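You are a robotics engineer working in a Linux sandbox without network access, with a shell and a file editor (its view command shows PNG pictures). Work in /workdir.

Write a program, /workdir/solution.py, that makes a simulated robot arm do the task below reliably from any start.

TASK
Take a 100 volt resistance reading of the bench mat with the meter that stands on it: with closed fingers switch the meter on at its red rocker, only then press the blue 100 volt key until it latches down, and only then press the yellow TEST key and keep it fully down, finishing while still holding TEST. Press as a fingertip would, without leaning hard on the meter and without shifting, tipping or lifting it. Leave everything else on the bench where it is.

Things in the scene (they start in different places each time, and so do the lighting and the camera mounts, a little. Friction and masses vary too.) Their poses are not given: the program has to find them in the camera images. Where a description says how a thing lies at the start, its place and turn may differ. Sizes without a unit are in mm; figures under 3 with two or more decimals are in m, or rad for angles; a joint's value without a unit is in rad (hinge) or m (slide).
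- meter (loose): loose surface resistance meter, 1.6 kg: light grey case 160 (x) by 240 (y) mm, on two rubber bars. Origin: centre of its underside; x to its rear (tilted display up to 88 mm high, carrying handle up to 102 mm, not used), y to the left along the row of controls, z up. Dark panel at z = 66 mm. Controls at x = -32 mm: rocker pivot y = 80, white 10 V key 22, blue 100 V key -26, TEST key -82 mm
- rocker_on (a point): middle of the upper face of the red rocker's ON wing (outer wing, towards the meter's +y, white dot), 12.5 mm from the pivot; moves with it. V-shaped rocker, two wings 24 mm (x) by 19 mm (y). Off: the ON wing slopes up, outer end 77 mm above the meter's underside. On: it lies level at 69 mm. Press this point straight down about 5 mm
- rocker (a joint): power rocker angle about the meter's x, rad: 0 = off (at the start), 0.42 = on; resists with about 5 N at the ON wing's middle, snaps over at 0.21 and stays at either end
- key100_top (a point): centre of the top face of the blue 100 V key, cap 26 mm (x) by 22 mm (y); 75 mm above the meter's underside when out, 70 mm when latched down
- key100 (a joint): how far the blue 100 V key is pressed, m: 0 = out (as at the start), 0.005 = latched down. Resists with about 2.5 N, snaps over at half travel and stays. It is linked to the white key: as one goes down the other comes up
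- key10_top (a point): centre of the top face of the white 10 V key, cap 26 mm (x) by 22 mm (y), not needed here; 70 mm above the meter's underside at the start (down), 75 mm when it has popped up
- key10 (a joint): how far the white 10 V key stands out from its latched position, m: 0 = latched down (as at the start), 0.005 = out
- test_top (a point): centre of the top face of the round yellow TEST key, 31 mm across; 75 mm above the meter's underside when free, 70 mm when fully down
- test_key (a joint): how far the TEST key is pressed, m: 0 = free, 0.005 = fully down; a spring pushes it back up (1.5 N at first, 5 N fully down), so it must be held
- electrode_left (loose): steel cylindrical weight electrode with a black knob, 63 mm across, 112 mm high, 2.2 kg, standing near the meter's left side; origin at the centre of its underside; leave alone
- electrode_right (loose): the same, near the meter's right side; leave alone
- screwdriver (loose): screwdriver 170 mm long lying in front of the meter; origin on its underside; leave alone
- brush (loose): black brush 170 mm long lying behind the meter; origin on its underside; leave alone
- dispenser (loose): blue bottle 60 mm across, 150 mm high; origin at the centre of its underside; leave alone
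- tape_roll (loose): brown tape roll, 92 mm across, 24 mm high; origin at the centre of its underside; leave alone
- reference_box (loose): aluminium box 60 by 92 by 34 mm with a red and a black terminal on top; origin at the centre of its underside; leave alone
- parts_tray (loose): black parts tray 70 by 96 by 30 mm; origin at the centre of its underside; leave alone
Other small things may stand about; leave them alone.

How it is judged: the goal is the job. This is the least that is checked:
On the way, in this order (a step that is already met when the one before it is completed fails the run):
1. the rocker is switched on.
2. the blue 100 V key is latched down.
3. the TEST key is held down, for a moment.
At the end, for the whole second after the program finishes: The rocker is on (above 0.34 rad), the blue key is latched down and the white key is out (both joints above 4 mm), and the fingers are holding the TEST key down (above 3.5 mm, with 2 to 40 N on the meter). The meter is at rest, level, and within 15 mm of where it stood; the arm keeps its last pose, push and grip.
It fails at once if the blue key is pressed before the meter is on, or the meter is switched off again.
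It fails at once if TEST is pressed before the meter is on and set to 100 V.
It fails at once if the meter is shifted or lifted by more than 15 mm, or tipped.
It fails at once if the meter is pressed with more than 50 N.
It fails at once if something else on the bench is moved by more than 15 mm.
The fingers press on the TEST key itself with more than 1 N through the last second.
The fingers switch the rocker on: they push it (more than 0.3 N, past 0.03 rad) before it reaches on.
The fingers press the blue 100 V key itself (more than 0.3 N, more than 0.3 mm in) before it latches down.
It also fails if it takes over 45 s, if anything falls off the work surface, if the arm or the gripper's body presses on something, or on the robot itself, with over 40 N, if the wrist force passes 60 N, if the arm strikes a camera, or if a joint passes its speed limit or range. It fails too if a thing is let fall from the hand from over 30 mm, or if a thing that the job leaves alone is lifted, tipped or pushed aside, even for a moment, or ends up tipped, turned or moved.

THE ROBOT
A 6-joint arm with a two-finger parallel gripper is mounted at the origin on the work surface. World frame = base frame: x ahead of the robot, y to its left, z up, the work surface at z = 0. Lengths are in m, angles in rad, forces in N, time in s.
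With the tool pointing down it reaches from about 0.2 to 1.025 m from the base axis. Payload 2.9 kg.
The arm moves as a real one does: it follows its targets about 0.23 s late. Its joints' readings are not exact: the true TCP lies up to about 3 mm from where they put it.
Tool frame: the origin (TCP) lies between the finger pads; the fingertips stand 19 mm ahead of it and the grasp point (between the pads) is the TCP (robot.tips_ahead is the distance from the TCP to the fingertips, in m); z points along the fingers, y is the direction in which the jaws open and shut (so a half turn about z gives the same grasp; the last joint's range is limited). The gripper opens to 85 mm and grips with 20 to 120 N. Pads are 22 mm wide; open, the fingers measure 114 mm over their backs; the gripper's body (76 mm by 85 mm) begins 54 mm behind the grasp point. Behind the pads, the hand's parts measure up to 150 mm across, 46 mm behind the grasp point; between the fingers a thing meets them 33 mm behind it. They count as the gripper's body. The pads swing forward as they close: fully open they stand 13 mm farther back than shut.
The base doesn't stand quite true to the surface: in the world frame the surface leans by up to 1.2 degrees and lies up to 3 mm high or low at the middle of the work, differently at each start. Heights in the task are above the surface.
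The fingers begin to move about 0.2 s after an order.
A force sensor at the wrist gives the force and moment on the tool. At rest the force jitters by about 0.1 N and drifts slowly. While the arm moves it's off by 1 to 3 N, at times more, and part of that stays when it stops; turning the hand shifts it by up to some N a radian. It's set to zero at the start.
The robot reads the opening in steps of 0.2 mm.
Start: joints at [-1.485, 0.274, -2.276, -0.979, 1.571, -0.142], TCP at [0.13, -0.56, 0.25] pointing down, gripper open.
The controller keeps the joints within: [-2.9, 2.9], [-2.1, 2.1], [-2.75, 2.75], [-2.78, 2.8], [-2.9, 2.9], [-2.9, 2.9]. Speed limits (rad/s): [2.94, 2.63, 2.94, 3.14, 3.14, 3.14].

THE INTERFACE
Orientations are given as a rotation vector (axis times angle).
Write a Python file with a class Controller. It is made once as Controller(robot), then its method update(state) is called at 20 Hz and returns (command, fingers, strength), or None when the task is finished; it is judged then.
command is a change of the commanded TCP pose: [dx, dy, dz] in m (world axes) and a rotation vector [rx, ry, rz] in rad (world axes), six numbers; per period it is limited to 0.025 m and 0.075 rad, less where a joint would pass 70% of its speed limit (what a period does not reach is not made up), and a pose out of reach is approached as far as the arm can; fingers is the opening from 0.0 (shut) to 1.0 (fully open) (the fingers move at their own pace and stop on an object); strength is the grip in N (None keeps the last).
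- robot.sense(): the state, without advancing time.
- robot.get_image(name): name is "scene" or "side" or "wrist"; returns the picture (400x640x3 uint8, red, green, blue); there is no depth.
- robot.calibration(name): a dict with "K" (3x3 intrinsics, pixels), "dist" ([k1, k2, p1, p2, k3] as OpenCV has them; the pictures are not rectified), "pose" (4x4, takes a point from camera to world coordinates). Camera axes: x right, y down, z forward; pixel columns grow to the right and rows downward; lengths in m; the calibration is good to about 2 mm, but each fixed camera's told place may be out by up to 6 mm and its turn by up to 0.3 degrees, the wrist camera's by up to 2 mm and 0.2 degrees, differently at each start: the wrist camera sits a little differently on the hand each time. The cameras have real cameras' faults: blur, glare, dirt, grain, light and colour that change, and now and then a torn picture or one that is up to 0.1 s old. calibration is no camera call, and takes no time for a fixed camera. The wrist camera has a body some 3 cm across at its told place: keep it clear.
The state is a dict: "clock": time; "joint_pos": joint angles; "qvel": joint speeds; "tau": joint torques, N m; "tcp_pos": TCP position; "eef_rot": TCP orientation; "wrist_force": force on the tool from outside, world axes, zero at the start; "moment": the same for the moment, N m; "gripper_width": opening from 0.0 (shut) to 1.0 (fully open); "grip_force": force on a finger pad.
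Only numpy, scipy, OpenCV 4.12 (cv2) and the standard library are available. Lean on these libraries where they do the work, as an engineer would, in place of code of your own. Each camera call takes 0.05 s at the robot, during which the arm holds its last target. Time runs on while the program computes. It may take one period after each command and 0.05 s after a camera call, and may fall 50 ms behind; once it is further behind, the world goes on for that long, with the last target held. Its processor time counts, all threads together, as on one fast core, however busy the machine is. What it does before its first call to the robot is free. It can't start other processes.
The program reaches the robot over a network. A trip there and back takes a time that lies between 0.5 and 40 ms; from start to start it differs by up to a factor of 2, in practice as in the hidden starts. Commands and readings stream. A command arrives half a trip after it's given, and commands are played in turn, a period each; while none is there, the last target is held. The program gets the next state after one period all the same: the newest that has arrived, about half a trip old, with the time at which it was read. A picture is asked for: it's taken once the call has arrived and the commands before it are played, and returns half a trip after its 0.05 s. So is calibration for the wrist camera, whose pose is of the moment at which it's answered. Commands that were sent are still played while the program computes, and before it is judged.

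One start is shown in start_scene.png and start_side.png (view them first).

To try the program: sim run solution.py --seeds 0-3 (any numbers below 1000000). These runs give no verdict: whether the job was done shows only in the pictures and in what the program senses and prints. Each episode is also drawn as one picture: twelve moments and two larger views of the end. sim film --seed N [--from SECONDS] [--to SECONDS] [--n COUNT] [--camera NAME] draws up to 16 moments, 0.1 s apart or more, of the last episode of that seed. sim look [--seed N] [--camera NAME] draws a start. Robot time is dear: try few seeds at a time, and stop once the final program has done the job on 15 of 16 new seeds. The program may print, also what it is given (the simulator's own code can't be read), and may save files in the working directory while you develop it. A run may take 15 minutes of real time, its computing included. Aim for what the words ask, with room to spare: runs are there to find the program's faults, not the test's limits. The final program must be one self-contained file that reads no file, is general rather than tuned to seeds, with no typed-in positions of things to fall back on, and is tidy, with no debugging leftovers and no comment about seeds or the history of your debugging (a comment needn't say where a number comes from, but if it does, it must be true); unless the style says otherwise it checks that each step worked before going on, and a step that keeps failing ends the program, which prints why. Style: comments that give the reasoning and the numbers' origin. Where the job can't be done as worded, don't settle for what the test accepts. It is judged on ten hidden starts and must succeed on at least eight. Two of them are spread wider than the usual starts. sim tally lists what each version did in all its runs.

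View /workdir/start_scene.png

View /workdir/start_side.png

```bash
cd /workdir; ls -la; sim --help; sim run --help; sim look --help; sim film --help; nproc
```

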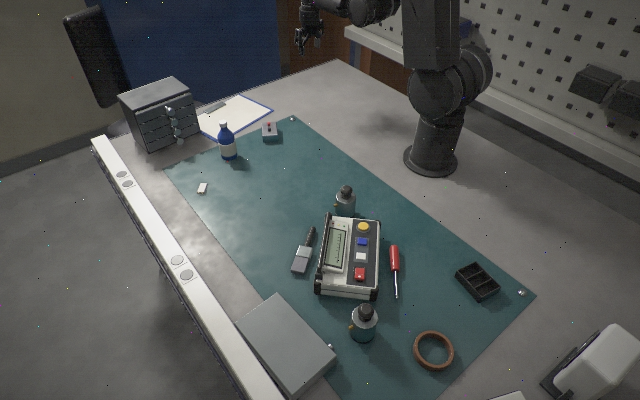

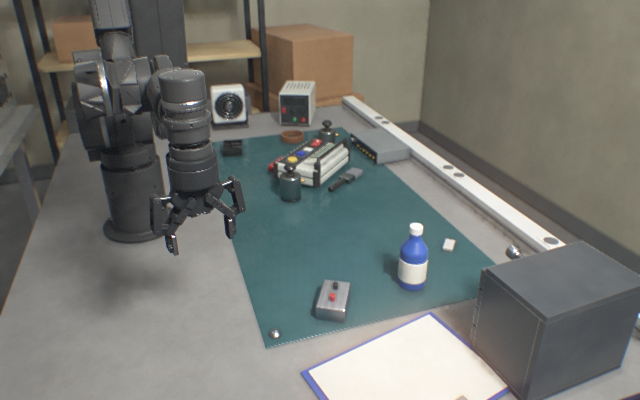

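```text
total 704
drwxr-xr-x  3 agent agent   4096 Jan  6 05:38 .
drwxr-xr-x 23 root  root    4096 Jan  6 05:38 ..
drwxr-xr-x  2 agent agent   4096 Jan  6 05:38 pics
-rw-r--r--  1 agent agent 379872 Jan  1  1970 start_scene.png
-rw-r--r--  1 agent agent 324077 Jan  1  1970 start_side.png
usage: sim [-h] {run,look,film,tally} ...

positional arguments:
  {run,look,film,tally}

options:
  -h, --help            show this help message and exit
usage: sim run [-h] [--seeds SEEDS] [--film] program

positional arguments:
  program

options:
  -h, --help     show this help message and exit
  --seeds SEEDS
  --film
usage: sim look [-h] [--seed SEED] [--camera CAMERA]

options:
  -h, --help       show this help message and exit
  --seed SEED
  --camera CAMERA
usage: sim film [-h] [--seed SEED] [--from START] [--to STOP] [--n N]
                [--camera CAMERA]

options:
  -h, --help       show this help message and exit
  --seed SEED
  --from START
  --to STOP
  --n N
  --camera CAMERA
4
```

```bash
cd /workdir; ls -la . pics; sim tally; for s in 1 2 3 4 5 6; do sim look --seed $s --camera scene; done; ls pics; python3 -c "import cv2,scipy;print(cv2.__version__,scipy.__version__)"
```

```bash
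cd /workdir; mkdir -p dev; cat > dev/probe.py <<'E'
import numpy as np, cv2
np.set_printoptions(precision=4,suppress=True)
class Controller:
    def __init__(s,robot):
        s.r=robot
        print([a for a in dir(robot) if a[0]!='_'], robot.tips_ahead)
        print(robot.sense())
        for n in ['scene','side','wrist']:
            print(n,robot.calibration(n))
            cv2.imwrite(f'dev/p_{n}.png',robot.get_image(n)[...,::-1])
    def update(s,st):
        return None
E
sim run dev/probe.py --seeds 0; ls dev
```

```text
.:
total 704
drwxr-xr-x  3 agent agent   4096 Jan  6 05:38 .
drwxr-xr-x 23 root  root    4096 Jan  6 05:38 ..
drwxr-xr-x  2 agent agent   4096 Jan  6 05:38 pics
-rw-r--r--  1 agent agent 379872 Jan  1  1970 start_scene.png
-rw-r--r--  1 agent agent 324077 Jan  1  1970 start_side.png

pics:
total 8
drwxr-xr-x 2 agent agent 4096 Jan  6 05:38 .
drwxr-xr-x 3 agent agent 4096 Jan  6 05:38 ..
no runs yet
picture: /workdir/pics/look_1.png
picture: /workdir/pics/look_2.png
picture: /workdir/pics/look_3.png
picture: /workdir/pics/look_4.png
picture: /workdir/pics/look_5.png
picture: /workdir/pics/look_6.png
look_1.png
look_2.png
look_3.png
look_4.png
look_5.png
look_6.png
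4.12.0 1.16.1
```

```text
seed 0: ran (1.52 s)
  peaks (forces smoothed over 0.04 s; joint_speed as a share of its limit): {'wrist_N': 0.02, 'joint_speed': 0.0}
  printed:
    ['MotionError', 'calibration', 'get_image', 'sense', 'tips_ahead'] 0.019
    {'clock': 0.0, 'joint_pos': array([-1.4853,  0.2743, -2.2762, -0.9785,  1.5708, -0.1423]), 'qvel': array([ 0.0007, -0.0004, -0.0016, -0.0003, -0.0011, -0.0002]), 'tau': array([ -0.1832, -39.6709,  20.2932,  -6.366 ,  -0.0025,   0.0019]), 'tcp_pos': array([ 0.1298, -0.5598,  0.2498]), 'eef_rot': array([-2.4589,  1.954 ,  0.0013]), 'wrist_force': array([0., 0., 0.]), 'moment': array([-0.0001, -0.0013,  0.0008]), 'grip_force': 0.0, 'gripper_width': 1.0007259953161591}
    scene {'K': array([[385.9278,   0.    , 319.6722],
           [  0.    , 385.7611, 204.1333],
           [  0.    ,   0.    ,   1.    ]]), 'dist': array([-0.0074, -0.0532, -0.0006,  0.    ,  0.0362]), 'pose': array([[-0.7888,  0.4383, -0.4309,  1.008 ],
           [ 0.6144,  0.5799, -0.535 ,  0.6255],
           [ 0.0154, -0.6867, -0.7267,  0.9212],
           [ 0.    ,  0.    ,  0.    ,  1.    ]])}
    side {'K': array([[489.59,   0.  , 316.41],
           [  0.  , 489.59, 177.19],
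           [  0.  ,   0.  ,   1.  ]]), 'dist': array([0., 0., 0., 0., 0.]), 'pose': array([[ 0.9453, -0.1304,  0.299 ,  0.0866],
           [-0.3262, -0.3894,  0.8614, -1.269 ],
           [ 0.0041, -0.9118, -0.4106,  0.6754],
           [ 0.    ,  0.    ,  0.    ,  1.    ]])}
    wrist {'K': array([[391.39,   0.  , 319.61],
           [  0.  , 390.83, 195.37],
           [  0.  ,   0.  ,   1.  ]]), 'dist': array([-0.0549,  0.062 ,  0.0002, -0.    , -0.021 ]), 'pose': array([[-0.9744, -0.2148, -0.0669,  0.1627],
           [-0.225 ,  0.9297,  0.2917, -0.6304],
           [-0.0004,  0.2993, -0.9542,  0.3722],
           [ 0.    ,  0.    ,  0.    ,  1.    ]])}
1 run
p_scene.png
p_side.png
p_wrist.png
probe.py
```

```bash
cd /workdir; python3 -c "
import cv2,numpy as np
im=[cv2.imread(f'pics/look_{i}.png') for i in range(1,7)]
print(im[0].shape)
cv2.imwrite('dev/m.png',np.vstack([np.hstack(im[i:i+2]) for i in (0,2,4)]))"
```

View /workdir/dev/m.png

View /workdir/dev/p_wrist.png

```text
(400, 640, 3)
```

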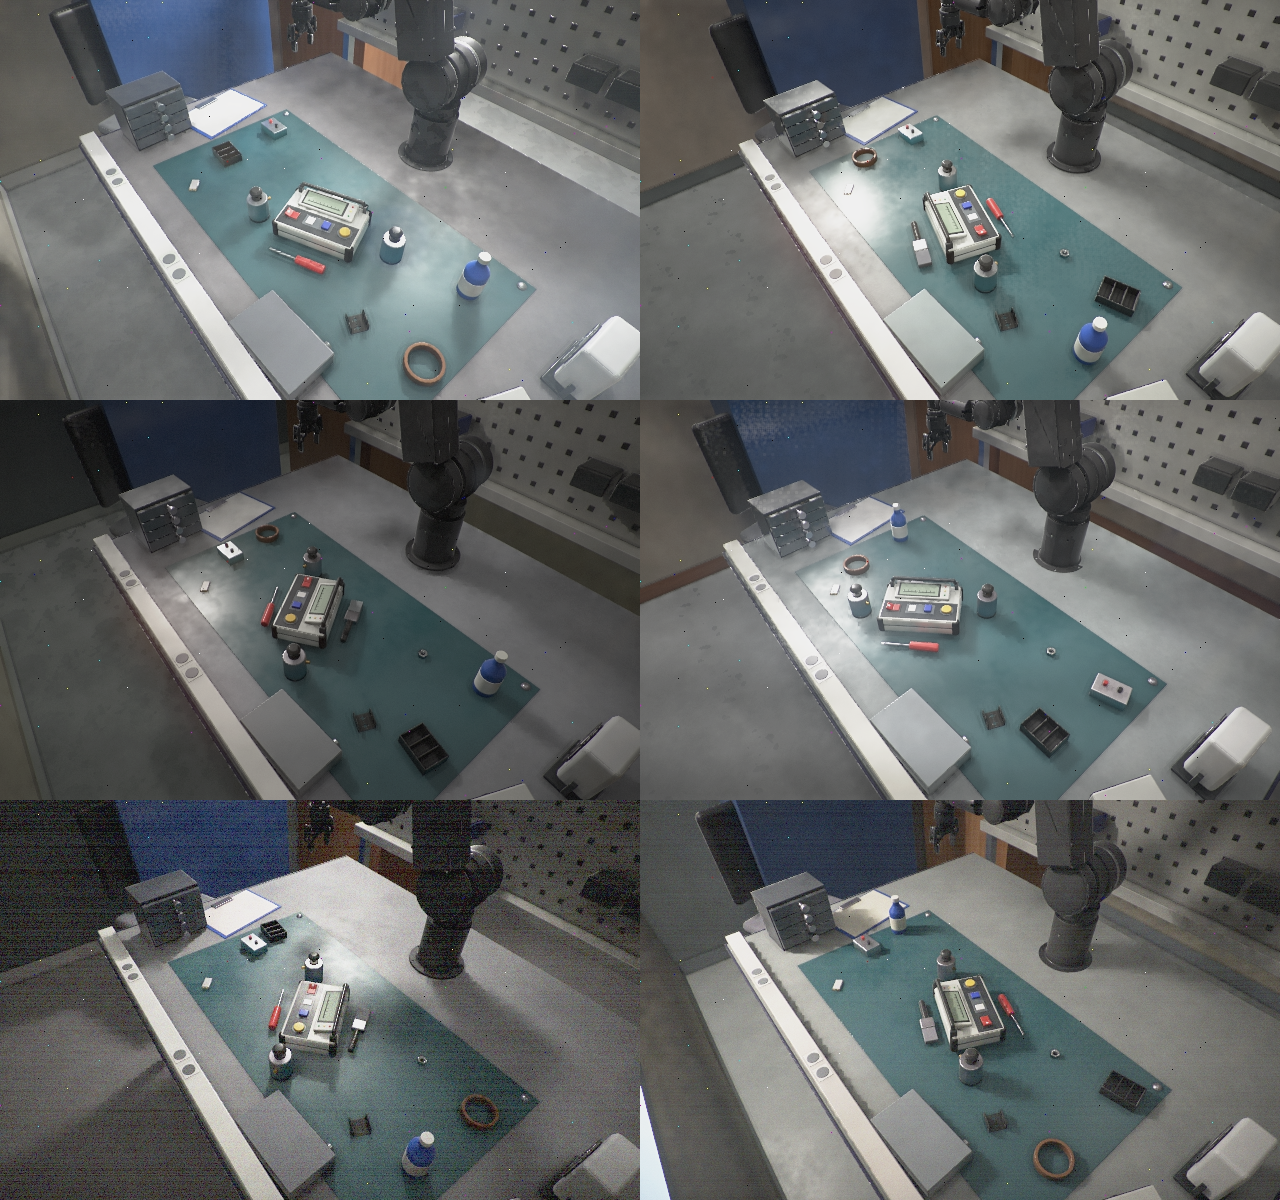

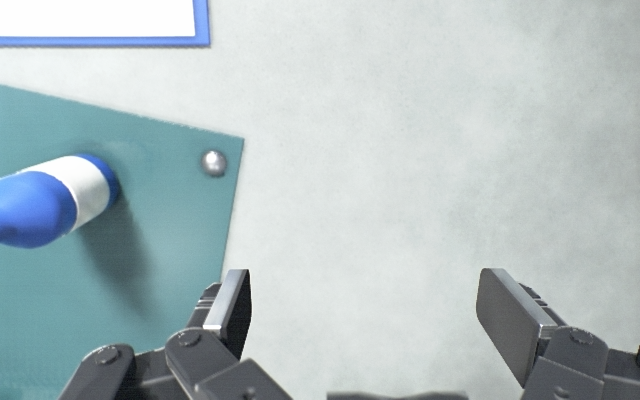

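```bash
cd /workdir; cat > dev/explore.py <<'E'
import numpy as np, cv2, pickle, itertools, time
from scipy.spatial.transform import Rotation as Rot
np.set_printoptions(precision=4,suppress=True)
def colour_maps(img):
    f=cv2.GaussianBlur(cv2.medianBlur(img,3),(0,0),0.8).astype(np.float32)
    r,g,b=cv2.split(f); n=f.max(2)+25
    return dict(red=(r-np.maximum(g,b))/n-np.maximum(g-b,0)/n, blue=(b-np.maximum(r,g))/n, yellow=(np.minimum(r,g)-b)/n-0.5*np.abs(r-g)/n)
def on_plane(cal,px,z):
    n=cv2.undistortPoints(np.asarray(px,float).reshape(-1,1,2),cal['K'],cal['dist']).reshape(-1,2)
    d=np.c_[n,np.ones(len(n))]@cal['pose'][:3,:3].T; o=cal['pose'][:3,3]
    return o+d*((z-o[2])/d[:,2])[:,None]
def coarse(img,cal):
    m=colour_maps(img); P={}
    for k,v in m.items():
        n,l,st,c=cv2.connectedComponentsWithStats((v>0.15).astype(np.uint8))
        c=c[1:][(st[1:,4]>12)&(st[1:,4]<500)]
        P[k]=on_plane(cal,c,0.073)[:,:2]
    best=min(((abs(np.linalg.norm(r-y)-.162)+np.linalg.norm(y+(r-y)*56/162-b),i,r,y) for i,(r,b,y) in enumerate(itertools.product(P['red'],P['blue'],P['yellow']))))
    e,_,r,y=best; u=(r-y)/np.linalg.norm(r-y)
    print('coarse',e,r,y)
    return (r+y)/2,np.arctan2(u[1],u[0])-np.pi/2
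class Controller:
    def __init__(s,robot):
        s.r=robot; s.st=robot.sense(); s.p=s.st['tcp_pos'].copy(); s.R=Rot.from_rotvec(s.st['eef_rot']); s.g=s.job(); s.log=[]; s.views=[]
    def update(s,st):
        s.st=st; s.log.append((dict(st),s.p.copy()))
        c=next(s.g,None)
        if c is None:
            pickle.dump((s.log,s.views),open('dev/ex_%s.pkl'%s.tag,'wb')); return None
        return c,0.0,40
    def view(s,n):
        v=(n,s.r.get_image(n),s.r.calibration(n),dict(s.st)); s.views.append(v); return v[1:3]
    def move(s,p,R,T,wait=0.6):
        p0,R0=s.p.copy(),s.R; w=(R*R0.inv()).as_rotvec(); n=int(T*20)
        for i in range(1,n+1):
            a=(1-np.cos(np.pi*i/n))/2; q=p0+(p-p0)*a; Q=Rot.from_rotvec(w*a)*R0
            c=np.r_[q-s.p,(Q*s.R.inv()).as_rotvec()]; s.p,s.R=q,Q; yield c
        for i in range(int(wait*20)): yield np.zeros(6)
        print(round(s.st['clock'],2),'err',(s.st['tcp_pos']-s.p)*1e3,(Rot.from_rotvec(s.st['eef_rot'])*s.R.inv()).as_rotvec(),s.st['joint_pos'],s.st['wrist_force'])
    def job(s):
        c,yaw=coarse(*s.view('scene')); s.view('side'); s.tag='%d_%d'%(c[0]*1e3,c[1]*1e3); print(s.tag,yaw)
        x=s.R.as_matrix()[:,0]; y0=np.arctan2(x[1],x[0])+np.arctan2(c[1],c[0])-np.arctan2(s.p[1],s.p[0])
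        ty=y0+(yaw-y0+np.pi/2)%np.pi-np.pi/2
        R=Rot.from_euler('xz',[np.pi,ty])
        cam=s.R.inv().apply(s.r.calibration('wrist')['pose'][:3,3]-s.p); print('cam',cam)
        yield from s.move(np.r_[c,0.40]-R.apply(cam),R,3.5); s.view('wrist')
        yield from s.move(np.r_[c,0.28]-R.apply(cam),R,1.2); s.view('wrist')
        yield from s.move(np.r_[c,0.13],R,1.2); _,cal=s.view('wrist')
        print('cam',Rot.from_rotvec(s.st['eef_rot']).inv().apply(cal['pose'][:3,3]-s.st['tcp_pos']))
E
sim run dev/explore.py --seeds 2-3;sim run dev/explore.py --seeds 5; python3 -c "
import cv2,numpy as np,pickle,glob
rows=[]
for f in sorted(glob.glob('dev/ex_*.pkl')):
    l,v=pickle.load(open(f,'rb')); rows.append(np.hstack([x[1][...,::-1] for x in v[2:]]))
cv2.imwrite('dev/m.png',np.vstack(rows))"
```

View /workdir/dev/m.png

```text
seed 2: ran (9.39 s)
  peaks (forces smoothed over 0.04 s; joint_speed as a share of its limit): {'wrist_N': 0.9, 'joint_speed': 0.26}
  printed:
    coarse 0.0030030386637960368 [0.5466 0.1099] [ 0.4963 -0.0419]
    521_34 -0.3196703322153751
    cam [ 0.0761 -0.0161 -0.1225]
    4.23 err [ 0.2552 -0.5336  0.9567] [-0.0003 -0.003  -0.0003] [-0.0892 -0.0491 -2.5472 -0.9303  1.5708  0.2308] [-0.2573 -0.1481  0.2313]
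    6.12 err [ 0.6749 -0.2922  1.5292] [-0.0003 -0.0034  0.0001] [-0.0886  0.4558 -2.6959 -1.5843  1.5708  0.231 ] [-0.104   0.0641  0.0659]
    8.0 err [-0.1388 -0.4732  0.6019] [-0.0013 -0.001   0.0003] [-0.0919  0.582  -2.4959 -1.5083  1.5696  0.2274] [ 0.0382 -0.0575  0.0373]
    cam [ 0.0762 -0.0162 -0.1224]
seed 3: ran (9.36 s)
  peaks (forces smoothed over 0.04 s; joint_speed as a share of its limit): {'wrist_N': 0.89, 'joint_speed': 0.23}
  printed:
    coarse 0.003325113834471847 [ 0.4956 -0.1088] [ 0.626  -0.0176]
    560_-63 -4.101611504080626
    cam [ 0.0761 -0.0161 -0.1225]
    4.23 err [-0.0919 -0.381   0.5156] [-0.0001 -0.0008 -0.0005] [-0.1833  0.0771 -2.4169 -0.924   1.5708  0.7772] [-0.2185 -0.0586 -0.0255]
    6.11 err [ 0.4286 -0.4938  1.2718] [-0.0017 -0.0019 -0.    ] [-0.1828  0.4714 -2.5368 -1.4396  1.5695  0.7773] [-0.0969  0.0327  0.0441]
    7.98 err [-0.0751 -0.2752  0.6357] [-0.0015 -0.0006  0.0002] [-0.2572  0.598  -2.38   -1.408   1.5695  0.7026] [-0.2339  0.0083 -0.2357]
    cam [ 0.0762 -0.0161 -0.1224]
seed 2 drawn, picture: /workdir/pics/film_3_2.png
seed 3 drawn, picture: /workdir/pics/film_3_3.png
2 run
seed 5: ran (9.36 s)
  peaks (forces smoothed over 0.04 s; joint_speed as a share of its limit): {'wrist_N': 0.9, 'joint_speed': 0.24}
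  printed:
    coarse 0.004636320886997593 [ 0.5023 -0.0904] [0.6261 0.018 ]
    564_-36 -3.9927962985360876
    cam [ 0.0761 -0.0161 -0.1224]
    4.23 err [-0.0905 -0.3995  0.5077] [-0.0001 -0.0009 -0.0005] [-0.1432  0.0729 -2.4217 -0.9247  1.5708  0.7085] [-0.2358 -0.3255  0.077 ]
    6.11 err [ 0.4396 -0.4838  1.2509] [-0.0016 -0.002  -0.    ] [-0.1427  0.4704 -2.5424 -1.4443  1.5695  0.7085] [ 0.015  -0.3035 -0.0537]
    7.98 err [-0.0897 -0.293   0.6174] [-0.0014 -0.0006  0.0002] [-0.2089  0.5985 -2.3773 -1.406   1.5695  0.6422] [-0.2328 -0.0594 -0.0892]
    cam [ 0.0762 -0.0161 -0.1224]
seed 5 drawn, picture: /workdir/pics/film_4_5.png
1 run
```

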